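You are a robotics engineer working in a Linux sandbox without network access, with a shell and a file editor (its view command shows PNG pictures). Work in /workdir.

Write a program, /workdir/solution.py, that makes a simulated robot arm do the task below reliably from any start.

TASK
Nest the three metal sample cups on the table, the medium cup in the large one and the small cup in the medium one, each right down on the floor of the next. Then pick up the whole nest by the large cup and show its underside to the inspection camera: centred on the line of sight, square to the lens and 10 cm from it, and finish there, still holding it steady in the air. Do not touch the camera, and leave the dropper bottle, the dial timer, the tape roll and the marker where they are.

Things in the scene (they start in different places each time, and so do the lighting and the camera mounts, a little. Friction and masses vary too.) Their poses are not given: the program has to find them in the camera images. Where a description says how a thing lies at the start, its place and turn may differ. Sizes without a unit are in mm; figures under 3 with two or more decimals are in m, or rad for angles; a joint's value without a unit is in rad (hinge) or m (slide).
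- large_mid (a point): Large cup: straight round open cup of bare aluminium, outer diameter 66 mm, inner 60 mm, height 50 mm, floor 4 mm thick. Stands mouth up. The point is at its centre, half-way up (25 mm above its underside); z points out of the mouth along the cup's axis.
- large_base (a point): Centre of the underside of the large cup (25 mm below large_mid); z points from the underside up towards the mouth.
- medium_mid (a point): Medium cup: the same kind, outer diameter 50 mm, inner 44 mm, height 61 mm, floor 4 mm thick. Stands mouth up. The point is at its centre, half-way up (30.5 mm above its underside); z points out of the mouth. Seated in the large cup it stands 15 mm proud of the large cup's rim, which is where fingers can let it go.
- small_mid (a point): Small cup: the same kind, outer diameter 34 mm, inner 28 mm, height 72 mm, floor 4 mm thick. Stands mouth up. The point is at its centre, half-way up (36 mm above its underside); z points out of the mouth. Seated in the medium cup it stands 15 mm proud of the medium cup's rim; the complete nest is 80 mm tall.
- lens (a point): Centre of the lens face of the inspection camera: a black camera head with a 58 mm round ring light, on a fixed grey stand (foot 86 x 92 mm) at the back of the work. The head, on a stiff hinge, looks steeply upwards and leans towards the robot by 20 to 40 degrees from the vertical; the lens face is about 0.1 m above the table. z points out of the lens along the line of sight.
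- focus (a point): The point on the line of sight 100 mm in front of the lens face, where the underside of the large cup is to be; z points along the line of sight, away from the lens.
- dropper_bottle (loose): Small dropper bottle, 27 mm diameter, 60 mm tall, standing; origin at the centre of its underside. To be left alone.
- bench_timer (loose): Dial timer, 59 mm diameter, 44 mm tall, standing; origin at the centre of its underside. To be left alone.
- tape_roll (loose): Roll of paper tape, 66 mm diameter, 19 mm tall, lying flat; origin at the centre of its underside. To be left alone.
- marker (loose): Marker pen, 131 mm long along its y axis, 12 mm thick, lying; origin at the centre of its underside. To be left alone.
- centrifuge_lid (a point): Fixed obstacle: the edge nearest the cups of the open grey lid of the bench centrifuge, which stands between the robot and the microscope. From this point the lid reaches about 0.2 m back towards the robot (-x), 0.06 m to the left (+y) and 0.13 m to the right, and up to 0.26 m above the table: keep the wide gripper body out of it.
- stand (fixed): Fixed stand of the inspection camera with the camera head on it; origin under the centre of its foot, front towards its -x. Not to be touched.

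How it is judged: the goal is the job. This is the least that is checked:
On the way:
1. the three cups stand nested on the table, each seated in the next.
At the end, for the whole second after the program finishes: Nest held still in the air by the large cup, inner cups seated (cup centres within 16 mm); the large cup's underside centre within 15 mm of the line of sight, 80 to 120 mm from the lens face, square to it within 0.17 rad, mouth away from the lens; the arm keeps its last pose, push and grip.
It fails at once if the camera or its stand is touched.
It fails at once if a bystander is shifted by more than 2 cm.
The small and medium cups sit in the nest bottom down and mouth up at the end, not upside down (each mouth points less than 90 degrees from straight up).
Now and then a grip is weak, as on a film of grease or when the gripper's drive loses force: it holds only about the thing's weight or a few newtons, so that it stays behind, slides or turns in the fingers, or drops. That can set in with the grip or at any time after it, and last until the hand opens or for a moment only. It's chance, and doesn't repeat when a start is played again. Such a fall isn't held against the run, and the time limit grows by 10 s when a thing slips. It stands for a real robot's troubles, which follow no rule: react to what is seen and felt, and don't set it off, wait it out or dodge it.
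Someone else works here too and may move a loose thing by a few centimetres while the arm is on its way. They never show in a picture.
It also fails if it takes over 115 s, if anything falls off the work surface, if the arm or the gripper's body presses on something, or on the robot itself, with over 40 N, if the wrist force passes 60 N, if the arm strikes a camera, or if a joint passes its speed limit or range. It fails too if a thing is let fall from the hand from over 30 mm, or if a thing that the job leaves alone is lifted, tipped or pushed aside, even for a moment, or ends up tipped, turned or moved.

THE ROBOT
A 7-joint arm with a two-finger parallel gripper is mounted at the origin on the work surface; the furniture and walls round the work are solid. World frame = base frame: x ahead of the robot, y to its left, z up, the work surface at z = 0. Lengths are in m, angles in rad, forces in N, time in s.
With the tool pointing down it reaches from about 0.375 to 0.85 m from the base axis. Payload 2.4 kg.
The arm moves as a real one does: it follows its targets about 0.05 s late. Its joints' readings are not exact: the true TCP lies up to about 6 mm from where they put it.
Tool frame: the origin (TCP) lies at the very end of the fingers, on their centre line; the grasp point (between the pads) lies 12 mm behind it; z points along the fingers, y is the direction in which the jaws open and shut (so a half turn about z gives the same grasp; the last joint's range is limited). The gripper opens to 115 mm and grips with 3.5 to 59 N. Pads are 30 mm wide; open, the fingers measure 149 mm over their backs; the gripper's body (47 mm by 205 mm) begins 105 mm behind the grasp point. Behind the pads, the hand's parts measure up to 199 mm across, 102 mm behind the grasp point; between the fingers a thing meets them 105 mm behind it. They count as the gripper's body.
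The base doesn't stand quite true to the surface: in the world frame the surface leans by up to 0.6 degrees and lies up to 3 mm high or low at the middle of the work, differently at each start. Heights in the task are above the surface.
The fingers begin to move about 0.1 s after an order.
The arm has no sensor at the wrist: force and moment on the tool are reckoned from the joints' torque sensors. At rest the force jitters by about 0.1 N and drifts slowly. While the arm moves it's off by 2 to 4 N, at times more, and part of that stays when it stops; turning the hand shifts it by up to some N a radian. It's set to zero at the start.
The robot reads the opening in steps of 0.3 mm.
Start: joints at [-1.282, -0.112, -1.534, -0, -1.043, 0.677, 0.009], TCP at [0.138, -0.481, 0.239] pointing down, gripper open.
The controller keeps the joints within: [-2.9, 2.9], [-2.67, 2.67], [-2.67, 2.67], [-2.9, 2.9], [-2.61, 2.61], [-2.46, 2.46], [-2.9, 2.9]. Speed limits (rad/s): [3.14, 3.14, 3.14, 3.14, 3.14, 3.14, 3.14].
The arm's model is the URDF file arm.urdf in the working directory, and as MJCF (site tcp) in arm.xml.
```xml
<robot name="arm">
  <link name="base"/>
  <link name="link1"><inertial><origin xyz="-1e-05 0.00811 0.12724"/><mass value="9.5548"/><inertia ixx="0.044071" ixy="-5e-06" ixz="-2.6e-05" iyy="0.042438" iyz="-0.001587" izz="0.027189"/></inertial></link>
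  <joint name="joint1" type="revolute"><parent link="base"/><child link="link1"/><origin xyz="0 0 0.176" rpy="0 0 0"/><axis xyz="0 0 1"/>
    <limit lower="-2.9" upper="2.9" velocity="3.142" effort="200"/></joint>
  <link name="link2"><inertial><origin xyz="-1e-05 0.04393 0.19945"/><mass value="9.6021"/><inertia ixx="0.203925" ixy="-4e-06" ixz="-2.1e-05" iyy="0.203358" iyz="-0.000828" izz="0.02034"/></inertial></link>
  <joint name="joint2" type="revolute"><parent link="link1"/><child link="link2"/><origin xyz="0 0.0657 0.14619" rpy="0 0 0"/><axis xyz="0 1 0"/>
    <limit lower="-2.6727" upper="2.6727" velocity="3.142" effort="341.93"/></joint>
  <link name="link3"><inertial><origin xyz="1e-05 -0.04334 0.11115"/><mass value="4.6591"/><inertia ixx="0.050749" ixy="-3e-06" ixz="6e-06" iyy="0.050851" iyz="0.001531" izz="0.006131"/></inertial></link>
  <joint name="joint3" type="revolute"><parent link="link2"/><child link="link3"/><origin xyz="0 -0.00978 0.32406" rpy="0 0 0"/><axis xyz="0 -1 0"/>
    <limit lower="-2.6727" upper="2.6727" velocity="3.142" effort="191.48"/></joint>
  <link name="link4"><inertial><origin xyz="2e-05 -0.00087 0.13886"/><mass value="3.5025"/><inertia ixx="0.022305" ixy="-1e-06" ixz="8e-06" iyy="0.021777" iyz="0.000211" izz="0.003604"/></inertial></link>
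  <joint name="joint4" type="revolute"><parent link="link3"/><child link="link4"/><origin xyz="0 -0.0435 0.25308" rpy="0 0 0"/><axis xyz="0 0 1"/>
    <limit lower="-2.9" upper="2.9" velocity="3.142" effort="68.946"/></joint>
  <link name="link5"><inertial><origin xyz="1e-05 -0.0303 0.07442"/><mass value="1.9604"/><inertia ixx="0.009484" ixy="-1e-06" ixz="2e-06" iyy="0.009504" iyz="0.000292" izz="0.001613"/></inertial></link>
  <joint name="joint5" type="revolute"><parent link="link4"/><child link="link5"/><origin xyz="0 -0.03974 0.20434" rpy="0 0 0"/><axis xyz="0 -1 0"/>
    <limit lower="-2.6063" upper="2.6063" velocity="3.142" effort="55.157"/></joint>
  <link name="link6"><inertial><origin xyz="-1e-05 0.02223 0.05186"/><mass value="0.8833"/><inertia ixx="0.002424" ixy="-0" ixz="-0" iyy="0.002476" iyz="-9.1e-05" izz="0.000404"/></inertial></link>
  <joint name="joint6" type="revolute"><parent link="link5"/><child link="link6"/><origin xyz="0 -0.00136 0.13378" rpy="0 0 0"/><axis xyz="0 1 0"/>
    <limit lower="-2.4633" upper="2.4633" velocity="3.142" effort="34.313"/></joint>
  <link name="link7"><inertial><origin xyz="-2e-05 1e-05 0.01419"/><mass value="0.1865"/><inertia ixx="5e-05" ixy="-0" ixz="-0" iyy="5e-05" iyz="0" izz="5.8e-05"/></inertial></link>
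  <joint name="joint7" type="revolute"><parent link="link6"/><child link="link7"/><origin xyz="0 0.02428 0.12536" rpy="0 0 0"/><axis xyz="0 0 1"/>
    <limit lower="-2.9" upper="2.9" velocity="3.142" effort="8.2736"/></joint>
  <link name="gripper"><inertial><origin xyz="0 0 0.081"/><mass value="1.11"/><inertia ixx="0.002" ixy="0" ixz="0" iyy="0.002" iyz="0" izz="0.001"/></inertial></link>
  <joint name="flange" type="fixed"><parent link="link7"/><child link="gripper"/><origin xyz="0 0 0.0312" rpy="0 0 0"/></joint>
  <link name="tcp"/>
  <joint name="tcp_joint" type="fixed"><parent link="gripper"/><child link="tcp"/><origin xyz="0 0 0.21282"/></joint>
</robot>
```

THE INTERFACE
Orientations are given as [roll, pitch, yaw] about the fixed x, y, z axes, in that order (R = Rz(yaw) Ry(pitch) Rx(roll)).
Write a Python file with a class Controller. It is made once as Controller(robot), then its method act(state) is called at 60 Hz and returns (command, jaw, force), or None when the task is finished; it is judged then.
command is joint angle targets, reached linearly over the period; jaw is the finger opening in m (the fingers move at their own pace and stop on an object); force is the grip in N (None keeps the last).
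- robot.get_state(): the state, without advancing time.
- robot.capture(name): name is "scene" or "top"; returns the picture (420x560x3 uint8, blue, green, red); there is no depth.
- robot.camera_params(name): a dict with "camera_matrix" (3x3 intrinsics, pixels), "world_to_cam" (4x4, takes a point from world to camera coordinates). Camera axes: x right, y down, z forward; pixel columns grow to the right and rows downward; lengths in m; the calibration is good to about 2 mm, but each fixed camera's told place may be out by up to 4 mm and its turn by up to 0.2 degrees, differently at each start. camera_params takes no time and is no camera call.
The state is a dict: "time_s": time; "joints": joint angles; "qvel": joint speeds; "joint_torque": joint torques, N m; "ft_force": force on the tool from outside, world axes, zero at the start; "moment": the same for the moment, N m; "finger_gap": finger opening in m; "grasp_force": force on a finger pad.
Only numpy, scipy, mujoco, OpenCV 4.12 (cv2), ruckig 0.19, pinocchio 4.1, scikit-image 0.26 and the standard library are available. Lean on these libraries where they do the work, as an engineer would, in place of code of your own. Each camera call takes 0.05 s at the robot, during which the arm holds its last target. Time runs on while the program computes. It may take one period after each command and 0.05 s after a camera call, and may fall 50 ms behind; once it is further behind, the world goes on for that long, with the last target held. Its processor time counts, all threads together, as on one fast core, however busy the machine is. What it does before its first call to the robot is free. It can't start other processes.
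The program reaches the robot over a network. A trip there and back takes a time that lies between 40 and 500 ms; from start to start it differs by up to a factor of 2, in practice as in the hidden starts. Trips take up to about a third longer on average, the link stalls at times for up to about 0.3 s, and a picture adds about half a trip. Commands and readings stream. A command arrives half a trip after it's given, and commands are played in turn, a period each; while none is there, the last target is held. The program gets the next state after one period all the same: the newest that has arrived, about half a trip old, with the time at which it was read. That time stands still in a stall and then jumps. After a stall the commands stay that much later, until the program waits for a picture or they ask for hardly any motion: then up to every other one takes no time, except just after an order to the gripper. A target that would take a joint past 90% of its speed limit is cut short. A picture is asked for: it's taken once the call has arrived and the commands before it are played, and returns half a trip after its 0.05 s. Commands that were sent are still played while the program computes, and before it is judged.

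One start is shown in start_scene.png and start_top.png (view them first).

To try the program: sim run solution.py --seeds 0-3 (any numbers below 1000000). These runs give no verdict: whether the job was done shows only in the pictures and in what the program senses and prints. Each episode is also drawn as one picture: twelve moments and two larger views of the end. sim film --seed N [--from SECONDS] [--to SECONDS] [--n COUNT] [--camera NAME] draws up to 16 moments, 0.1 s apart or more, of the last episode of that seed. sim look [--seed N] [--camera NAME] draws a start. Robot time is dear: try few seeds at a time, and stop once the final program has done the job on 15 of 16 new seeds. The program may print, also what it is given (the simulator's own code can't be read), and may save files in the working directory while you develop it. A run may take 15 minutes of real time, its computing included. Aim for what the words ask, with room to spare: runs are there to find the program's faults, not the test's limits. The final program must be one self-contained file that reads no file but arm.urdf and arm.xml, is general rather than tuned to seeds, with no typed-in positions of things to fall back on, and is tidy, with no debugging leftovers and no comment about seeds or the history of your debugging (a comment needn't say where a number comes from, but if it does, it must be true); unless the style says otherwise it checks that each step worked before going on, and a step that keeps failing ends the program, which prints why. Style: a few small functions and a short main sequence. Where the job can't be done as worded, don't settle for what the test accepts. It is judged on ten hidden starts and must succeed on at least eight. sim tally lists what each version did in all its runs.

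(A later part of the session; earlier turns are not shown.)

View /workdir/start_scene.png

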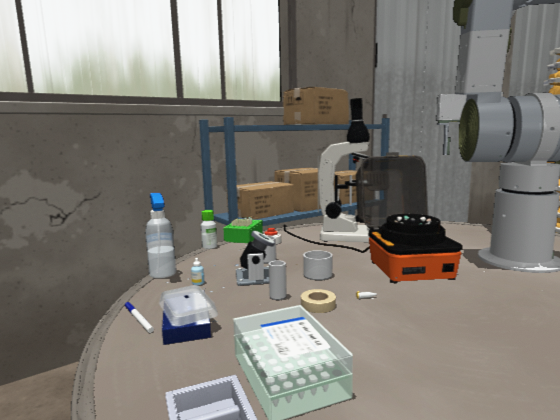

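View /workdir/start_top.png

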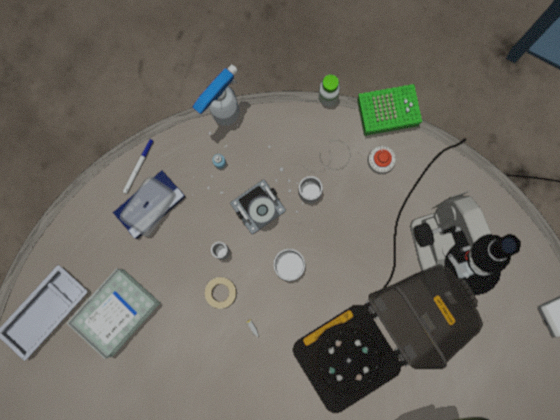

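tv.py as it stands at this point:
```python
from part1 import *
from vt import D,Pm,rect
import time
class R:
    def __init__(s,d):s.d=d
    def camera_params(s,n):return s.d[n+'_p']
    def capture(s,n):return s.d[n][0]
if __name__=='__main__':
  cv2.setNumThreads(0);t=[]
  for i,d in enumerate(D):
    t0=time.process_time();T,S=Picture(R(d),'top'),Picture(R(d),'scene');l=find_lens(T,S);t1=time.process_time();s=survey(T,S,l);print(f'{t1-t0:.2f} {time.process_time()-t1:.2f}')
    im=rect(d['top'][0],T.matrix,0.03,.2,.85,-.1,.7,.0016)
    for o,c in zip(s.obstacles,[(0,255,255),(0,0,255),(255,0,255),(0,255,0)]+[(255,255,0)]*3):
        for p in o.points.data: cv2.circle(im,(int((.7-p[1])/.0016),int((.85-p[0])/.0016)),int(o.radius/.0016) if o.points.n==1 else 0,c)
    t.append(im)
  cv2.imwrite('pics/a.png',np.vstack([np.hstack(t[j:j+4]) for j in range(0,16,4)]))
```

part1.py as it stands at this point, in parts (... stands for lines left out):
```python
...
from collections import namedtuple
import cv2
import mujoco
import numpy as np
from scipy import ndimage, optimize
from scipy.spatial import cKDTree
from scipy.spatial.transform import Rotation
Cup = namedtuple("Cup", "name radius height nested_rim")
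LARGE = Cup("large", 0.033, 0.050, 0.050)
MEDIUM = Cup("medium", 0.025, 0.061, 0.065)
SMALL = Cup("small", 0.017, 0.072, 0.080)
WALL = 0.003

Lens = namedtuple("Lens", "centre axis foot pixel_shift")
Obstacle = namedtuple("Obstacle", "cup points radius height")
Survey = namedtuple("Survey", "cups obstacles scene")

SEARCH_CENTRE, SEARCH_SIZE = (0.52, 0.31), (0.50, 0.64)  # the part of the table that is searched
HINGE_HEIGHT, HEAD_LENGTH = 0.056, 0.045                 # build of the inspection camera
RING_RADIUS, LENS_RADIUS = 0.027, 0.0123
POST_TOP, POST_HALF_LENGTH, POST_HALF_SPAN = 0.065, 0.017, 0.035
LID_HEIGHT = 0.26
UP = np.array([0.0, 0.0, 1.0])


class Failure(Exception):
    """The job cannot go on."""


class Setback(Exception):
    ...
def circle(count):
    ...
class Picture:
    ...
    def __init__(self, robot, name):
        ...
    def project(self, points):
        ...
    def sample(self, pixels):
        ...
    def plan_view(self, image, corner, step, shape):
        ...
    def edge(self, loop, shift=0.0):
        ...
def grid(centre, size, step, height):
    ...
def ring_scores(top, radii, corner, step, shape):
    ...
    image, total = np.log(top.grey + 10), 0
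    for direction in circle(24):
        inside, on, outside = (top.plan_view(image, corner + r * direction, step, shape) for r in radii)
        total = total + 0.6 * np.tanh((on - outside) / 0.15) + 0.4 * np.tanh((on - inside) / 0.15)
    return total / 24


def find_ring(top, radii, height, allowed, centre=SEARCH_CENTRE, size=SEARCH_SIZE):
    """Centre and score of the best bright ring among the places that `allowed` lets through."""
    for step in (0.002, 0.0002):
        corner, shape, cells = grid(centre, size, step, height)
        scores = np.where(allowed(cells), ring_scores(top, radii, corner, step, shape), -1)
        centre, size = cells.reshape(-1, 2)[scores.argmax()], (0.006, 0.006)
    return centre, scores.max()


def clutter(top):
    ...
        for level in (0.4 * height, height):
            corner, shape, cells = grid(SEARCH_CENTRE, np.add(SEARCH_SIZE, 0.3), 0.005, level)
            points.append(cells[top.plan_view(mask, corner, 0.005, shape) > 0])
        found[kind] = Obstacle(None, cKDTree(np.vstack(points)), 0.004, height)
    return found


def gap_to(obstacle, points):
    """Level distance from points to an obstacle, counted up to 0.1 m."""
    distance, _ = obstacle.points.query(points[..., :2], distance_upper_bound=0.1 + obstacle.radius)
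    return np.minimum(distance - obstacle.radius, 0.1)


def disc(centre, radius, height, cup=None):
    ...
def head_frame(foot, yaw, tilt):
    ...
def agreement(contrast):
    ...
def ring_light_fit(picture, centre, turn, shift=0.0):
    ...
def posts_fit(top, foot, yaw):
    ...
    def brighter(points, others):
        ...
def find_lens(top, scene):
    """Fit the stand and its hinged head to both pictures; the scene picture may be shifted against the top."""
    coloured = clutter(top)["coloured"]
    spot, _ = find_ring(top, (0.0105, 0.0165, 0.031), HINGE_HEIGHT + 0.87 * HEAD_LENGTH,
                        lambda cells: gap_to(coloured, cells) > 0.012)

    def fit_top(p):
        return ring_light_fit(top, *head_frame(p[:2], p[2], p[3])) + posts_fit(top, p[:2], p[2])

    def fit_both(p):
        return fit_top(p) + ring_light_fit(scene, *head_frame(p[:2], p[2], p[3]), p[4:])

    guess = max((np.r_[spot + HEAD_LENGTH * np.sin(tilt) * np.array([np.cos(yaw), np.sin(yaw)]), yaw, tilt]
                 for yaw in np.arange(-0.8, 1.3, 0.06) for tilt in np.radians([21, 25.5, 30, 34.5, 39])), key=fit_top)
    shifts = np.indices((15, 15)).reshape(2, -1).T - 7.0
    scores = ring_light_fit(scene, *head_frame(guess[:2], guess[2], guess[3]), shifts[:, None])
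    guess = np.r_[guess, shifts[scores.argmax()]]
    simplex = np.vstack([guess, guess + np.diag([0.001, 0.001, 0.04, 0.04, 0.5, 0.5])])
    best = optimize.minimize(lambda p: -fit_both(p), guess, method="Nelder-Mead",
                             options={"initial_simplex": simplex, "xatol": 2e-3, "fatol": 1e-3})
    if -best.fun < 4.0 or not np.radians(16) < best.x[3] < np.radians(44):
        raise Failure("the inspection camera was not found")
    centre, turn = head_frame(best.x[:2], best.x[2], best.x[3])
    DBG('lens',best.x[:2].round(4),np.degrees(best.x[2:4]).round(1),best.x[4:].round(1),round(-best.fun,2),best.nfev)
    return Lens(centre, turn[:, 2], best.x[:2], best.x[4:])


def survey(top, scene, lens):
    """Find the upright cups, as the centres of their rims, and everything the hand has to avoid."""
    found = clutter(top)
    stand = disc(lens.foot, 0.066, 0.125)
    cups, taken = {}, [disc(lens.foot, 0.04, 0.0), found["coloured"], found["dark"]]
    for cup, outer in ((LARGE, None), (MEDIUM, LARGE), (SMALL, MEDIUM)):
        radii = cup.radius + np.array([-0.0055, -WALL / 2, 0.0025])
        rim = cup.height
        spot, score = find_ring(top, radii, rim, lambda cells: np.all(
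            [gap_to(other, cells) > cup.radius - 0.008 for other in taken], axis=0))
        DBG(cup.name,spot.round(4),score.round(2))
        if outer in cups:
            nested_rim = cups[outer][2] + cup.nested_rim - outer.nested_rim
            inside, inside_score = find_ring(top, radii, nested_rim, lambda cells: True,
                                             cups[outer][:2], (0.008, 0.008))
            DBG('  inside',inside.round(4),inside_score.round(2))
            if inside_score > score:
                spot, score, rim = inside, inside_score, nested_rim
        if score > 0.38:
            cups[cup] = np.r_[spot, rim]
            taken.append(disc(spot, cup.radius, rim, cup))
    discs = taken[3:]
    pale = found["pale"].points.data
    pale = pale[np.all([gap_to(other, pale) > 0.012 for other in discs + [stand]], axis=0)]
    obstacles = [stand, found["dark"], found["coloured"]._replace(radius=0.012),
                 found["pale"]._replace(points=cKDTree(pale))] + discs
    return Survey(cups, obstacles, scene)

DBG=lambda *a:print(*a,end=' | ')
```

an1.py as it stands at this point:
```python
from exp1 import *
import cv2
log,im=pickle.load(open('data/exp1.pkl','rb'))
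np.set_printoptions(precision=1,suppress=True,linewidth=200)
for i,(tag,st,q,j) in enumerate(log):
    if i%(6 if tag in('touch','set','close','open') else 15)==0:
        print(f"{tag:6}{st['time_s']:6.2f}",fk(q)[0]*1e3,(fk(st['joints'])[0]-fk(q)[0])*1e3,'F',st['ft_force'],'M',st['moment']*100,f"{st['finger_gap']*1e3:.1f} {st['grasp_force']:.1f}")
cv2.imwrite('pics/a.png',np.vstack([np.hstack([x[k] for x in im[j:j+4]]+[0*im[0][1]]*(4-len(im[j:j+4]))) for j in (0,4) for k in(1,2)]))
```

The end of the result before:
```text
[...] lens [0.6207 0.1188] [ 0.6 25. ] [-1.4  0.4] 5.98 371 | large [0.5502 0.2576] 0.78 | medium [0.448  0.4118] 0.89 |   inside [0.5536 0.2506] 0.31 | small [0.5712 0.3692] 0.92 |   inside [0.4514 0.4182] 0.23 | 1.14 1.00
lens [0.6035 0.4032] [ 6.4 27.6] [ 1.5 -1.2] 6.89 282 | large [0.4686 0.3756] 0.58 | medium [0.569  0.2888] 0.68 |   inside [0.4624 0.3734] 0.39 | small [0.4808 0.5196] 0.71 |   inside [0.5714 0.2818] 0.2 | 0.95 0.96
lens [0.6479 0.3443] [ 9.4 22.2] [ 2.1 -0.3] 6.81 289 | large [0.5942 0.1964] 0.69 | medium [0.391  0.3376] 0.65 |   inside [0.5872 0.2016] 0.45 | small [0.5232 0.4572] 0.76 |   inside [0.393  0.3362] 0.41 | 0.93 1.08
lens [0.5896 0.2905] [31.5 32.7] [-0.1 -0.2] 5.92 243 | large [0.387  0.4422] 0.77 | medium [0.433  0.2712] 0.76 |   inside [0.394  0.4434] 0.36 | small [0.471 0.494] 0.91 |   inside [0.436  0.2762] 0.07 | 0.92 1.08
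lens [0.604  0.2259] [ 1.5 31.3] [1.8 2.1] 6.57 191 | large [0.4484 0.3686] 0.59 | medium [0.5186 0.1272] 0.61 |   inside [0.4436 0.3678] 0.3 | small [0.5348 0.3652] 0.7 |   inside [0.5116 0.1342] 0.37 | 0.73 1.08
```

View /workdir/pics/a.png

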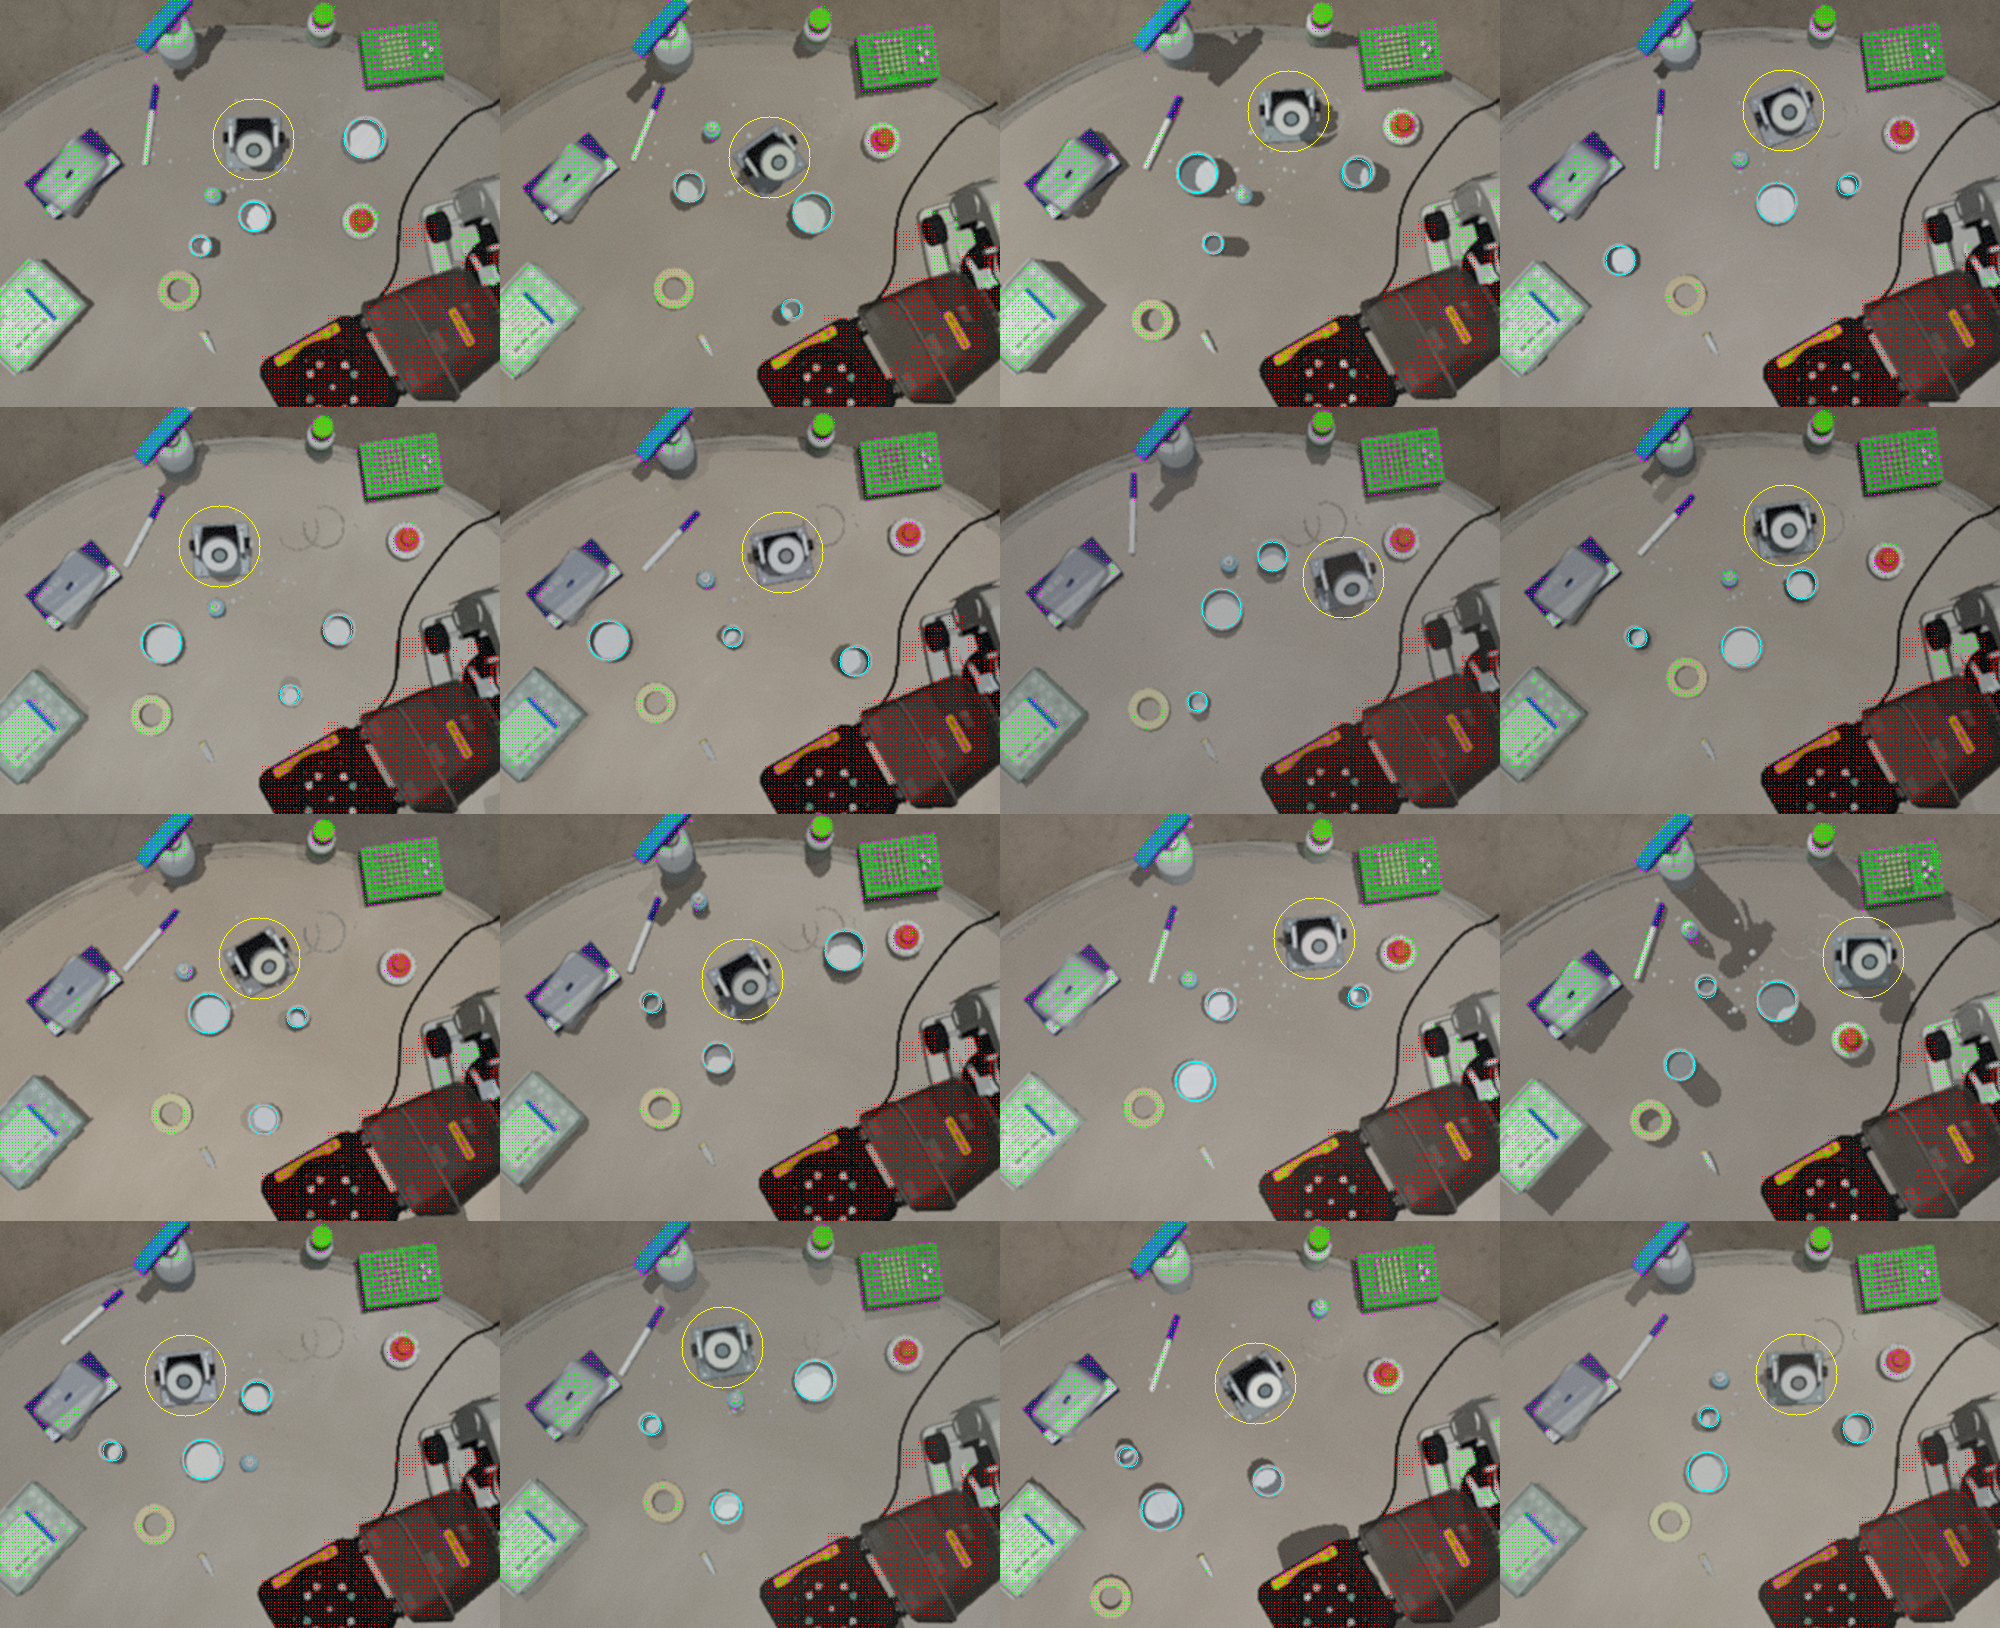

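```bash
cd /workdir; python3 - <<'E'
s=open('part1.py').read()
a=s.index('def find_ring'); b=s.index('def gap_to')
s=s[:a]+'''def find_ring(top, radii, height, taken=(), centre=SEARCH_CENTRE, size=SEARCH_SIZE):
    """Centre and score of the best bright ring that does not lie on one of the `taken` things."""
    corner, shape, cells = grid(centre, size, 0.002, height)
    scores = ring_scores(top, radii, corner, 0.002, shape)
    peaks = scores == ndimage.maximum_filter(scores, 5)
    cells, scores = cells[peaks], scores[peaks]
    for thing in taken:
        scores[gap_to(thing, cells) < radii[1] - 0.008] = -1
    corner, shape, cells = grid(cells[scores.argmax()], (0.004, 0.004), 0.0002, height)
    scores = ring_scores(top, radii, corner, 0.0002, shape)
    return cells.reshape(-1, 2)[scores.argmax()], scores.max()


def clutter(top):
    """Obstacles told from the table by colour: centrifuge, timer, dropper and the flat tape and marker."""
    corner, shape, _ = grid(SEARCH_CENTRE, SEARCH_SIZE, 0.003, 0.0)
    table = np.median(top.plan_view(top.colour, corner, 0.003, shape), axis=(0, 1))
    blue, green, red = cv2.split(cv2.GaussianBlur(top.colour, (0, 0), 0.8) / table)
    brightest, cold = np.maximum(np.maximum(blue, green), red), np.maximum(blue, green)
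    kinds = {"dark": (brightest < 0.53, 13, 0.004, LID_HEIGHT),  # mask, least width in pixels, margin, height
             "red": ((red > 1.8 * green) & (red > 0.6), 3, 0.014, 0.044),
             "blue": ((cold > 1.4 * red) & (cold > 0.6), 3, 0.005, 0.060),
             "pale": (brightest > 1.16, 4, 0.004, 0.019)}
    found = {}
    for kind, (mask, width, margin, height) in kinds.items():
        mask = cv2.morphologyEx(mask.astype(np.uint8), cv2.MORPH_OPEN, np.ones((width, width)))
        points = []
        for level in (0.4 * height, height):
            corner, shape, cells = grid(SEARCH_CENTRE, np.add(SEARCH_SIZE, 0.3), 0.005, level)
            points.append(cells[top.plan_view(mask, corner, 0.005, shape) > 0])
        found[kind] = Obstacle(None, cKDTree(np.vstack(points)), margin, height)
    return found


'''+s[b:]
s=s.replace('''    coloured = clutter(top)["coloured"]
    spot, _ = find_ring(top, (0.0105, 0.0165, 0.031), HINGE_HEIGHT + 0.87 * HEAD_LENGTH,
                        lambda cells: gap_to(coloured, cells) > 0.012)
''','''    found = clutter(top)
    spot, _ = find_ring(top, (0.0105, 0.0165, 0.031), HINGE_HEIGHT + 0.87 * HEAD_LENGTH, [found["red"], found["blue"]])
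''')
a=s.index('def survey')
s=s[:a]+'''def survey(top, scene, lens):
    """Find the upright cups, as the centres of their rims, and everything the hand has to avoid."""
    found, cups, discs = clutter(top), {}, []
    for cup, outer in ((LARGE, None), (MEDIUM, LARGE), (SMALL, MEDIUM)):
        radii = cup.radius + np.array([-0.0055, -WALL / 2, 0.0025])
        rim = cup.height
        spot, score = find_ring(top, radii, rim, [disc(lens.foot, 0.04, 0), found["red"], found["blue"]] + discs)
        DBG(cup.name,spot.round(4),score.round(2))
        if score < RING_SCORE and outer in cups:
            rim = cups[outer][2] + cup.nested_rim - outer.nested_rim
            spot, score = find_ring(top, radii, rim, (), cups[outer][:2], (0.008, 0.008))
            DBG('  inside',spot.round(4),score.round(2))
        if score > RING_SCORE:
            cups[cup] = np.r_[spot, rim]
            discs.append(disc(spot, cup.radius, rim, cup))
    discs.append(disc(lens.foot, 0.066, 0.125))
    for kind in ("pale", "blue"):
        points = found[kind].points.data
        apart = np.all([gap_to(known, points) > 0.012 for known in discs if known.cup], axis=0)
        found[kind] = found[kind]._replace(points=cKDTree(points[apart].reshape(-1, 2)))
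    return Survey(cups, discs + list(found.values()), scene)


def cup_outline(picture, cup, base, turn):
    """Pixels on the cup's two sides and the near halves of its rim and underside, with their normals."""
    eye = -np.linalg.solve(picture.matrix[:, :3], picture.matrix[:, 3])
    axis = turn[:, 2]
    side = np.cross(axis, eye - base)
    side *= cup.radius / np.linalg.norm(side)
    angles = np.linspace(0.2, np.pi - 0.2, 16)[:, None]
    arc = base + np.cos(angles) * side + np.sin(angles) * np.cross(side, axis)
    upright = base + np.linspace(0.1, 0.9, 12)[:, None] * cup.height * axis
    lines = [picture.project(line) for line in (arc, arc + cup.height * axis, upright + side, upright - side)]
    along = np.vstack([np.gradient(line, axis=0) for line in lines])
    return np.vstack(lines), along[:, ::-1] * [-1, 1] / np.linalg.norm(along, axis=1, keepdims=True)


def likeness(before, now, cup, rim, lens):
    """Correlation between two scene pictures of the edges along a standing cup's outline."""
    pixels, normals = cup_outline(now, cup, rim - cup.height * UP, np.eye(3))
    across = pixels + lens.pixel_shift + np.arange(-3, 4)[:, None, None] * normals
    old, new = (np.tanh(np.diff(np.log(picture.sample(across) + 10), axis=0) / 0.15) for picture in (before, now))
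    return np.sum(old * new) / np.sqrt(np.sum(old ** 2) * np.sum(new ** 2))

'''
s=s.replace('LID_HEIGHT = 0.26\n','LID_HEIGHT = 0.26\nRING_SCORE = 0.4\n')
s+="\nDBG=lambda *a:print(*a)\n"
open('part1.py','w').write(s)
E
cat > part2.py <<'E'

# ---------------------------------------------------------------- planning

def orientation(pose):
    """Tool rotation of a pose, or of an array of poses."""
    lean = Rotation.from_rotvec(pose[..., [4, 5, 3]] * [1, 1, 0])
    return lean * Rotation.from_rotvec(pose[..., 3:4] * UP) * Rotation.from_rotvec([0, np.pi, 0])


def pose_at(position, yaw):
    return np.r_[position, yaw, 0.0, 0.0]


def hand_shape(opening, load=None):
    """Lowest points of the gripper's body, its fingers and the cup it holds, in the tool frame."""
    body = [(x, y, -0.114) for x in (-0.0235, 0.0235) for y in np.linspace(-0.1025, 0.1025, 9)]
    tips = [(x, side * (opening / 2 + y), 0) for x in (-0.015, 0.015) for y in (0, 0.017) for side in (-1, 1)]
    held = [] if load is None else list(load.cup.radius * circle(10) + load.reach * UP)
    return np.array(body + tips + held)


def placed(shape, poses):
    return shape @ orientation(poses).inv().as_matrix() + poses[:, None, :3]


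def clearance(shape, poses, obstacles):
    """For each pose, the room between the hand and the nearest obstacle, counted up to 4 cm."""
    points = placed(shape, poses)
    room = [np.maximum(gap_to(thing, points), points[..., 2] - thing.height) for thing in obstacles]
    return np.minimum(np.min(room, axis=(0, 2)), 0.04)


def yaws_at(position):
    """The turns of the hand that the last joint allows with room to spare."""
    return np.arctan2(position[1], position[0]) + np.radians(np.arange(-120, 121, 5))


def roomiest(room, yaws, preferred):
    """Index of the yaw with the most room, leaning a little towards the preferred one."""
    return np.argmax(ndimage.minimum_filter1d(room, 3) - 0.003 * np.abs(yaws - preferred))


def plan_route(start, goal, shape, obstacles, floor):
    """The lowest short route that clears everything, so that a cup that slips has little way to fall."""
    share = np.linspace(0, 1, 30)[:, None]
    middle = (start[:2] + goal[:2]) / 2
    detours = grid(SEARCH_CENTRE - np.array([0.04, 0.0]), (0.2, 0.3), 0.05, 0)[2].reshape(-1, 2)
    span = np.linalg.norm(goal[:2] - start[:2])
    routes = []
    for via in [middle] + [via for via in detours if np.linalg.norm(via - middle) < 0.6 * span]:
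        route = start + share * (goal - start)
        route[:, :2] += 4 * share * (1 - share) * (via - middle)
        route[:, 2] = 0
        points = placed(shape, route)
        below = np.max([np.where(gap_to(thing, points) < MARGIN, thing.height + MARGIN, floor) for thing in obstacles], axis=0)
        needed = np.max(np.maximum(below, floor) - points[..., 2], axis=1)
        needed[[0, -1]] = np.maximum(needed[[0, -1]], [start[2], goal[2]])
        needed = ndimage.maximum_filter1d(needed, 3)
        way = np.r_[0, np.cumsum(np.linalg.norm(np.diff(route[:, :2], axis=0), axis=1))]
        route[:, 2] = np.max(needed - 1.5 * np.abs(way - way[:, None]), axis=1)
        routes.append((way[-1] * (0.04 + route[:, 2].mean() - floor), route))
    return np.vstack([min(routes, key=lambda item: item[0])[1], goal])


# ---------------------------------------------------------------- moving

class Arm:
    """Keeps the commanded pose and grip, and turns them into joint targets."""

    def __init__(self):
        self.model = mujoco.MjModel.from_xml_path("arm.xml")
        self.data = mujoco.MjData(self.model)
        self.state = self.joints = self.pose = self.load = None
        self.offset = np.zeros(3)
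        self.jaw, self.force = 0.115, CUP_GRIP

    def tool(self, joints):
        self.data.qpos[:] = joints
        mujoco.mj_kinematics(self.model, self.data)
        return self.data.site_xpos[0] - self.offset, self.data.site_xmat[0].reshape(3, 3).copy()

    def position(self):
        return self.tool(self.state["joints"])[0]

    def begin(self):
        self.joints = np.array(self.state["joints"])
        position, turn = self.tool(self.joints)
        self.pose = pose_at(position, np.arctan2(-turn[1, 0], -turn[0, 0]))

    def shift_frame(self, shift):
        self.offset += shift
        self.pose[:3] -= shift

    def step(self, pose):
        """Command a pose for one period. The spare joint keeps the wrist's bend."""
        wanted, jacobian = orientation(pose).as_matrix(), np.zeros((6, 7))
        for _ in range(2):
            position, turn = self.tool(self.joints)
            mujoco.mj_comPos(self.model, self.data)
            mujoco.mj_jacSite(self.model, self.data, jacobian[:3], jacobian[3:], 0)
            error = np.r_[pose[:3] - position, cv2.Rodrigues(wanted @ turn.T)[0].ravel()]
            posture = 0.01 * (WRIST_BEND - self.joints[4]) * np.eye(7)[4]
            self.joints = self.joints + posture + np.linalg.pinv(jacobian) @ (error - jacobian @ posture)
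        self.pose = np.array(pose)
        yield
        if self.load and abs(self.state["finger_gap"] - 2 * self.load.cup.radius) > 0.006:
            raise Setback(f"the {self.load.cup.name} cup slipped out of the fingers")

    def wait(self, seconds, until=lambda: False):
        for _ in range(int(seconds * RATE)):
            if until():
                return
            yield from self.step(self.pose)

    def settle(self):
        yield from self.wait(1.0, lambda: np.linalg.norm(self.position() - self.pose[:3]) < 0.0015)

    def follow(self, route, speed):
        """Run through a list of poses, starting and stopping gently and rounding the corners."""
        route = np.vstack([self.pose, route])
        way = np.r_[0, np.cumsum(np.linalg.norm(np.diff(route, axis=0) * [1, 1, 1, 0.18, 0.2, 0.2], axis=1) + 1e-9)]
        share = np.linspace(0, 1, int(RATE * (0.25 + way[-1] / speed)))
        travelled = way[-1] * np.pad(share ** 2 * (3 - 2 * share), 4, mode="edge")
        poses = np.column_stack([np.interp(travelled, way, column) for column in route.T])
        for pose in ndimage.gaussian_filter1d(poses, 2.5, axis=0, mode="nearest"):
            yield from self.step(pose)
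        yield from self.step(route[-1])

    def to_height(self, height, speed=0.2):
        yield from self.follow([np.r_[self.pose[:2], height, self.pose[3:]]], speed)

    def travel(self, goal, obstacles):
        shape = hand_shape(2 * self.load.cup.radius if self.load else self.jaw, self.load)
        floor, speed = (CARRY_HEIGHT, 0.18) if self.load else (0.06, 0.35)
        yield from self.follow(plan_route(self.pose, goal, shape, obstacles, floor), speed)

    def feel_down(self, height):
        """Go down to a height, or until something is felt; returns whether it was.

        The target never leads the arm by more than LEAD, which bounds the force however late the readings are.
        """
        yield from self.wait(1.0, lambda: abs(self.position()[2] - self.pose[2]) < LEAD)
        unloaded = self.state["ft_force"][2]
        for _ in range(int(RATE * (2 + (self.pose[2] - height) / 0.005))):
            reached, pose = self.position()[2], self.pose.copy()
            if self.state["ft_force"][2] - unloaded > TOUCH_FORCE:
                pose[2] = reached
                yield from self.step(pose)
                return True
            if reached < height + 0.0015:
                return False
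            pose[2] = min(pose[2], max(pose[2] - 0.03 / RATE, reached - LEAD, height))
            yield from self.step(pose)
        return True

    def open(self, opening):
        self.jaw, self.load = opening, None
        yield from self.wait(1.5, lambda: abs(self.state["finger_gap"] - opening) < 0.004)

    def grip(self, cup, force):
        self.jaw, self.force = 0.0, force
        yield from self.wait(2.0, lambda: self.state["finger_gap"] < 2 * cup.radius + 0.002)
        yield from self.wait(0.25)
        if abs(self.state["finger_gap"] - 2 * cup.radius) > 0.004:
            raise Setback(f"the fingers did not close on the {cup.name} cup")
        self.load = Load(cup, self.pose[2])


# ---------------------------------------------------------------- the job

class Job:
    def __init__(self, robot, arm):
        self.robot, self.arm = robot, arm
        self.lens = self.seen = None
        self.doubted = None

    def others(self, *cups):
        return [thing for thing in self.seen.obstacles if thing.cup not in cups]

    def nested(self, cup):
        return self.seen.cups[cup][2] > cup.height + 0.001

    def observe(self, top=None, scene=None):
        self.seen = survey(top or Picture(self.robot, "top"), scene or Picture(self.robot, "scene"), self.lens)
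        for cup in (LARGE, MEDIUM, SMALL):
            if cup not in self.seen.cups:
                raise Failure(f"the {cup.name} cup is not to be seen standing upright")

    def swing_in(self):
        """Find everything, then swing high over the microscope to the cups."""
        top, scene = Picture(self.robot, "top"), Picture(self.robot, "scene")
        self.lens = find_lens(top, scene)
        self.observe(top, scene)
        x, y, _, yaw = self.arm.pose[:4]
        start, end = np.arctan2(y, x), np.arctan2(*SEARCH_CENTRE[::-1])
        arc = [pose_at((np.hypot(x, y) * np.cos(a), np.hypot(x, y) * np.sin(a), SWING_HEIGHT), yaw + a - start)
               for a in np.linspace(start, end, 20)]
        yield from self.arm.follow(arc + [arc[-1] - 0.25 * np.eye(6)[2]], 0.45)

    def look(self):
        """Move the arm out of both cameras' way and find everything anew."""
        yield from self.arm.travel(pose_at(LOOKOUT, np.clip(self.arm.pose[3], -0.5, 2.5)), self.seen.obstacles)
        self.observe()

    def confirm(self, cup):
        """With the hand above it, check from the side that a cup is still where it was last seen."""
        match = likeness(self.seen.scene, Picture(self.robot, "scene"), cup, self.seen.cups[cup], self.lens)
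        DBG('likeness',cup.name,round(match,2))
        spot, self.doubted = self.doubted, None
        if match < 0.6 and (spot is None or np.linalg.norm(spot - self.seen.cups[cup]) > 0.003):
            self.doubted = self.seen.cups[cup]
            raise Setback(f"the {cup.name} cup seems to have been moved")

    def room_at(self, position, shape, obstacles, turn=0.0):
        yaws = yaws_at(position)
        return clearance(shape, np.array([pose_at(position, yaw + turn) for yaw in yaws]), obstacles), yaws

    def reach_round(self, cup, top, height, yaw, opening, doubt):
        """Bring the open fingers down round a cup, feeling the way past rims up to `top`."""
        arm, rim = self.arm, self.seen.cups[cup]
        arm.jaw = opening
        yield from arm.travel(pose_at(np.r_[rim[:2], top + 0.03], yaw), self.seen.obstacles)
        self.confirm(cup)
        yield from arm.to_height(top + doubt)
        past = max(rim[2] - doubt, height)
        if (yield from arm.feel_down(past)):
            raise Setback(f"a finger came down on something at the {cup.name} cup")
        if height < past - 0.001:
            yield from arm.to_height(height, 0.1)
        yield from arm.settle()

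    def calibrate(self):
        """Centre the large cup under the hand with two crosswise pinches, touch its rim, and see where it is."""
        arm, spot, opening = self.arm, np.r_[self.seen.cups[LARGE][:2], 0.032], 2 * LARGE.radius + 0.032
        room, yaws = self.room_at(spot, hand_shape(opening), self.others(LARGE))
        room, yaws = np.minimum(room[:-18], room[18:]), yaws[:-18]
        yaw = yaws[roomiest(room, yaws, arm.pose[3])]
        DBG('calib room',room.max().round(3),yaw.round(2))
        yield from self.reach_round(LARGE, LARGE.height, spot[2], yaw, opening, 0.012)
        yield from arm.grip(LARGE, PINCH)
        yield from arm.open(opening)
        yield from arm.to_height(LARGE.height + 0.02)
        yield from arm.travel(pose_at(arm.pose[:3], yaw + np.pi / 2), self.others(LARGE))
        yield from arm.to_height(spot[2])
        yield from arm.settle()
        yield from arm.grip(LARGE, PINCH)
        centred = arm.position()[:2]
        yield from arm.open(2 * LARGE.radius + 0.012)
        yield from arm.to_height(LARGE.height + 0.013)
        yield from arm.settle()
        yield from arm.open(2 * LARGE.radius - 0.016)
        if not (yield from arm.feel_down(LARGE.height - 0.014)):
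            raise Setback("the large cup's rim was not felt")
        rim_error = arm.pose[2] - LARGE.height
        yield from arm.to_height(LARGE.height + 0.03)
        yield from self.look()
        shift = np.r_[centred - self.seen.cups[LARGE][:2], rim_error]
        DBG('offset',(shift*1e3).round(1))
        if np.linalg.norm(shift[:2]) > 0.017:
            raise Setback("the large cup is not where the fingers left it")
        arm.shift_frame(shift)

    def pick(self, cup, inner, height, force):
        spot, opening = np.r_[self.seen.cups[cup][:2], height], 2 * cup.radius + 0.026
        room, yaws = self.room_at(spot, hand_shape(opening), self.others(cup, *inner))
        top = max(self.seen.cups[each][2] for each in (cup, *inner))
        DBG('pick room',room.max().round(3))
        yield from self.reach_round(cup, top, height, yaws[roomiest(room, yaws, self.arm.pose[3])], opening, 0.008)
        yield from self.arm.grip(cup, force)
        yield from self.arm.to_height(height + CARRY_HEIGHT, 0.08)

    def nest(self, cup, outer):
        """Carry a cup over the next larger one and feel it down onto that one's floor."""
        arm, rim, opening = self.arm, self.seen.cups[outer], 2 * cup.radius + 0.014
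        yield from self.pick(cup, (), cup.height - GRIP_DEPTH, CUP_GRIP)
        seated = rim[2] + cup.nested_rim - outer.nested_rim - GRIP_DEPTH
        entry = rim[2] + arm.load.reach
        room, yaws = self.room_at(np.r_[rim[:2], seated], hand_shape(opening), self.others(LARGE, MEDIUM, cup))
        yaw = yaws[roomiest(room, yaws, arm.pose[3])]
        yield from arm.travel(pose_at(np.r_[rim[:2], entry + MARGIN], yaw), self.others(cup))
        self.confirm(outer)
        for nudge in [np.zeros(3), *(0.004 * circle(6)[[0, 3, 1, 4, 2, 5]])]:
            yield from arm.follow([pose_at(np.r_[rim[:2], entry + 0.012] + nudge, yaw)], 0.1)
            if not (yield from arm.feel_down(entry - 0.008)):
                break
            DBG('rim hit',round(arm.pose[2]-entry,4))
            yield from arm.to_height(entry + 0.012)
        else:
            raise Setback(f"the {cup.name} cup does not go into the {outer.name} one")
        yield from arm.to_height(seated + 0.014, 0.08)
        felt = yield from arm.feel_down(seated - 0.008)
        DBG('seat',felt,round(arm.pose[2]-seated,4))
        if not felt:
            raise Setback(f"the floor of the {outer.name} cup was not felt")
        yield from arm.open(opening)
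        yield from arm.to_height(seated + 0.04)
        yield from self.look()

    def show(self):
        """Hold the nest with its underside at the camera's focus."""
        arm, axis = self.arm, self.lens.axis
        yield from self.pick(LARGE, (MEDIUM, SMALL), NEST_GRIP_HEIGHT, NEST_GRIP)
        position = self.lens.centre + (FOCUS + arm.load.reach) * axis
        lean = np.cross(UP, axis)
        lean *= np.arccos(axis[2]) / np.linalg.norm(lean)
        yaws = yaws_at(position)
        poses = np.array([np.r_[position, yaw, lean[:2]] for yaw in yaws])
        obstacles = self.others(LARGE, MEDIUM, SMALL)
        room = clearance(hand_shape(2 * LARGE.radius), poses, obstacles)
        DBG('show room',room.max().round(3))
        yield from arm.travel(poses[roomiest(room, yaws, arm.pose[3])], obstacles)
        yield from arm.settle()
        Picture(self.robot, "scene")
        yield from arm.wait(0.3)

    def recover(self):
        """Set down what is still in the hand, let go, and look again."""
        raise Failure('todo')

    def run(self):
        self.arm.begin()
        yield from self.swing_in()
        try:
            yield from self.calibrate()
            yield from self.nest(MEDIUM, LARGE)
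            yield from self.nest(SMALL, MEDIUM)
            yield from self.show()
        except Setback as why:
            print('Setback', why)
            self.arm.load = None
            yield from self.arm.wait(1)


class Controller:
    def __init__(self, robot):
        self.arm = Arm()
        self.job = Job(robot, self.arm)
        self.steps = self.job.run()

    def act(self, state):
        self.arm.state = state
        try:
            next(self.steps)
        except StopIteration:
            return None
        except Failure as why:
            print(f"Stopped: {why}.")
            return None
        return self.arm.joints, self.arm.jaw, self.arm.force
E
python3 - <<'E'
s=open('/workdir/part1.py').read()
s=s.replace('UP = np.array','''FOCUS = 0.100

RATE = 60
WRIST_BEND = -1.04
SWING_HEIGHT = 0.50
LOOKOUT = (0.18, 0.46, 0.18)
MARGIN, CARRY_HEIGHT = 0.018, 0.022
LEAD, TOUCH_FORCE = 0.004, 7.0
PINCH, CUP_GRIP, NEST_GRIP = 10.0, 22.0, 45.0
GRIP_DEPTH, NEST_GRIP_HEIGHT = 0.012, 0.016
UP = np.array''').replace('Survey = named','Load = namedtuple("Load", "cup reach")\nSurvey = named')
open('/workdir/work.py','w').write(s+open('/workdir/part2.py').read())
E
cat > harness.txt <<'E'

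# ---- dev harness
import pickle, os, time as _t
_Base=Controller
class _Rec:
    def __init__(s,r): s.r=r; s.pics=[]
    def camera_params(s,n): return s.r.camera_params(n)
    def get_state(s): return s.r.get_state()
    def capture(s,n):
        im=s.r.capture(n); s.pics.append((n,im,_now[0],s.c.arm.pose.copy(),s.c.arm.load and (s.c.arm.load.cup.name,s.c.arm.load.reach))); return im
_now=[0]
DBG=lambda *a:print(f'[{_now[0]:.1f}]',*a)
class Controller(_Base):
    def __init__(s,r):
        s.rec=_Rec(r); s.rec.c=s; super().__init__(s.rec); s.log=[]
    def act(s,st):
        _now[0]=st['time_s']
        out=super().act(st)
        s.log.append((st,s.arm.pose.copy(),s.arm.position(),s.arm.jaw,s.arm.force,bool(s.arm.load)))
        if out is None or (st['time_s']>112 and len(s.log)%120==0):
            if not hasattr(s,'name'): s.name='%06x'%(int(_t.time()*1000)%0xffffff); print('LOG',s.name)
            pickle.dump(dict(log=s.log,pics=s.rec.pics,par={n:s.rec.camera_params(n) for n in('top','scene')},lens=s.job.lens and tuple(s.job.lens),offset=s.arm.offset),open(f'/workdir/data/r_{s.name}.pkl','wb'))
        return out
E
sed -i 's/from part1/from work/' tv.py; python3 tv.py | tr '\n' ' ' | sed 's/lens/\nlens/g'; cat work.py harness.txt > dev.py; sim run dev.py --seeds 4
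```

```text

lens [0.626  0.2951] [ 0.5 34.9] [ 3.3 -0.4] 6.38 208 large [0.6282 0.1186] 0.75 medium [0.5032 0.2942] 0.76 small [0.4558 0.3794] 0.79 1.08 0.48 
lens [0.5978 0.2684] [34.7 26.3] [-0.7  1.3] 5.26 244 large [0.51   0.1998] 0.64 medium [0.5504 0.3962] 0.75 small [0.3558 0.2336] 0.74 0.94 0.45 
lens [0.6715 0.2383] [ 4.4 31.9] [1.7 2.7] 6.42 252 large [0.5724 0.3846] 0.78 medium [0.5728 0.1302] 0.86 small [0.4592 0.3584] 0.93 0.77 0.47 
lens [0.6736 0.2468] [20.5 23.3] [-1.2 -0.1] 6.36 235 large [0.5252 0.2582] 0.53 medium [0.4334 0.507 ] 0.66 small [0.5528 0.1434] 0.67 0.77 0.49 
lens [0.6264 0.3483] [ 2.8 30.5] [-1.6 -1.6] 6.77 235 large [0.4728 0.4422] 0.61 medium [0.4938 0.1592] 0.65 small [0.3896 0.236 ] 0.53 0.78 0.49 
lens [0.6173 0.2481] [10.2 22.2] [-2.1  0. ] 6.89 182 large [0.4766 0.5256] 0.59 medium [0.4432 0.1322] 0.66 small [0.4816 0.3272] 0.74 0.68 0.48 
lens [0.5779 0.1499] [13.5 37.9] [-0.8 -1.1] 5.89 320 large [0.527  0.3452] 0.55 medium [0.6104 0.2642] 0.63 small [0.378  0.3838] 0.6 1.04 0.51 
lens [0.6601 0.2444] [ 8.7 27.1] [1.8 0.5] 7.03 194 large [0.466  0.3142] 0.53 medium [0.566  0.2178] 0.68 small [0.481  0.4804] 0.72 0.76 0.50 
lens [0.6182 0.2851] [28.8 35.6] [-1.5 -0.6] 5.99 188 large [0.5314 0.3662] 0.69 medium [0.3616 0.279 ] 0.49 small [0.5238 0.2256] 0.74 0.76 0.51 
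lens [0.5853 0.3118] [27.9 32.7] [3.  1.5] 5.82 303 large [0.632 0.149] 0.61 medium [0.461  0.3518] 0.66 small [0.5464 0.4564] 0.86 1.00 0.52 
lens [0.6505 0.1965] [ 4.9 30.4] [ 0.8 -0.3] 6.63 248 large [0.4224 0.387 ] 0.65 medium [0.5434 0.3462] 0.76 small [0.5568 0.1272] 0.82 0.85 0.47 
lens [0.6207 0.1188] [ 0.6 25. ] [-1.4  0.4] 5.98 371 large [0.5502 0.2576] 0.78 medium [0.448  0.4118] 0.89 small [0.5712 0.3692] 0.92 1.11 0.43 
lens [0.6035 0.4032] [ 6.4 27.6] [ 1.5 -1.2] 6.89 282 large [0.4686 0.3756] 0.58 medium [0.569  0.2888] 0.68 small [0.4808 0.5196] 0.71 0.92 0.46 
lens [0.6479 0.3443] [ 9.4 22.2] [ 2.1 -0.3] 6.81 289 large [0.5942 0.1964] 0.69 medium [0.391  0.3376] 0.65 small [0.5232 0.4572] 0.76 0.83 0.47 
lens [0.5896 0.2905] [31.5 32.7] [-0.1 -0.2] 5.92 243 large [0.387  0.4422] 0.77 medium [0.433  0.2712] 0.76 small [0.471 0.494] 0.91 0.85 0.47 
lens [0.604  0.2259] [ 1.5 31.3] [1.8 2.1] 6.57 191 large [0.4484 0.3686] 0.59 medium [0.5186 0.1272] 0.61 small [0.5348 0.3652] 0.7 0.75 0.47 seed 4: ran (8.95 s, 0.38 s of it while the program computed)
  peaks (forces smoothed over 0.04 s; joint_speed as a share of its limit): {'wrist_N': 8.04, 'joint_speed': 0.45}
  printed:
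    [0.0] lens [0.6264 0.3483] [ 2.8 30.5] [-1.6 -1.6] 6.77 247
    [0.0] large [0.4728 0.4422] 0.61
    [0.0] medium [0.4938 0.1592] 0.65
    [0.0] small [0.3896 0.236 ] 0.53
    [4.6] calib room 0.022 0.49
    [6.0] likeness large 0.46
    Setback the large cup seems to have been moved
    LOG d34056
seed 4 drawn, picture: /workdir/pics/film_18_4.png
1 run
```

```bash
cd /workdir; cat > show.py <<'E'
import pickle,sys,cv2,numpy as np
def load(n): return pickle.load(open(f'data/r_{n}.pkl','rb'))
if __name__=='__main__':
    t=[]
    for n in sys.argv[1:]:
        r=load(n)
        for cam,im,tm,pose,ld in r['pics']:
            c=im[100:340,170:410] if cam=='top' else im[110:350,170:410]
            c=cv2.resize(c,None,fx=2,fy=2,interpolation=cv2.INTER_CUBIC);cv2.putText(c,f'{n} {tm:.1f}',(3,15),0,.5,(0,255,255));t.append(c)
    while len(t)%4:t.append(0*t[0])
    cv2.imwrite('pics/a.png',np.vstack([np.hstack(t[j:j+4]) for j in range(0,len(t),4)]))
E
python3 show.py d34056
```

View /workdir/pics/a.png

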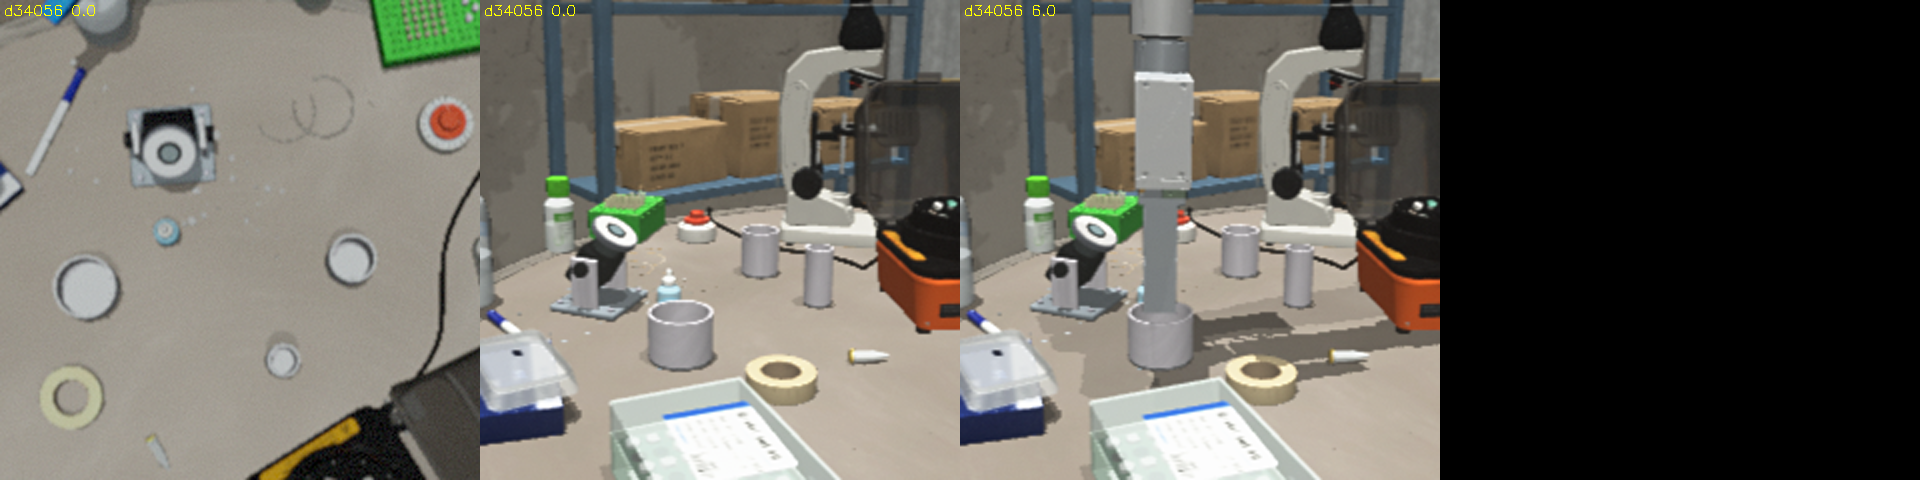

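```bash
cd /workdir; sed -i 's/if match < 0.6 and/if match < -1 and/' work.py; cat work.py harness.txt > dev.py; sim run dev.py --seeds 4
```

```text
seed 4: ran (103.97 s, 0.83 s of it while the program computed)
  peaks (forces smoothed over 0.04 s; joint_speed as a share of its limit): {'wrist_N': 42.96, 'joint_speed': 0.72}
  printed:
    [0.0] lens [0.6264 0.3483] [ 2.8 30.5] [-1.6 -1.6] 6.77 247
    [0.0] large [0.4728 0.4422] 0.61
    [0.0] medium [0.4938 0.1592] 0.65
    [0.0] small [0.3896 0.236 ] 0.53
    [4.5] calib room 0.022 0.49
    [5.9] likeness large 0.46
    [18.8] large [0.473  0.4478] 0.62
    [18.8] medium [0.4938 0.1592] 0.65
    [18.8] small [0.3896 0.236 ] 0.53
    [18.8] offset [ 0.1 -5.4  0.4]
    [18.8] pick room 0.04
    [22.3] likeness medium 0.6
    [28.5] likeness large 0.52
    [32.6] seat True -0.001
    [35.6] large [0.4504 0.4596] 0.73
    [35.6] medium [0.29   0.1258] 0.46
    [35.6] small [0.3896 0.236 ] 0.53
    [35.6] pick room 0.04
    [38.6] likeness small 0.6
    [46.0] likeness medium 0.93
    [53.8] rim hit 0.012
    [61.7] rim hit 0.012
    [69.5] rim hit 0.012
    [77.4] rim hit 0.012
    [85.3] rim hit 0.012
    [93.1] rim hit 0.012
    [101.0] rim hit 0.012
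    Setback the small cup does not go into the medium one
    LOG d7317f
seed 4 drawn, picture: /workdir/pics/film_19_4.png
1 run
```

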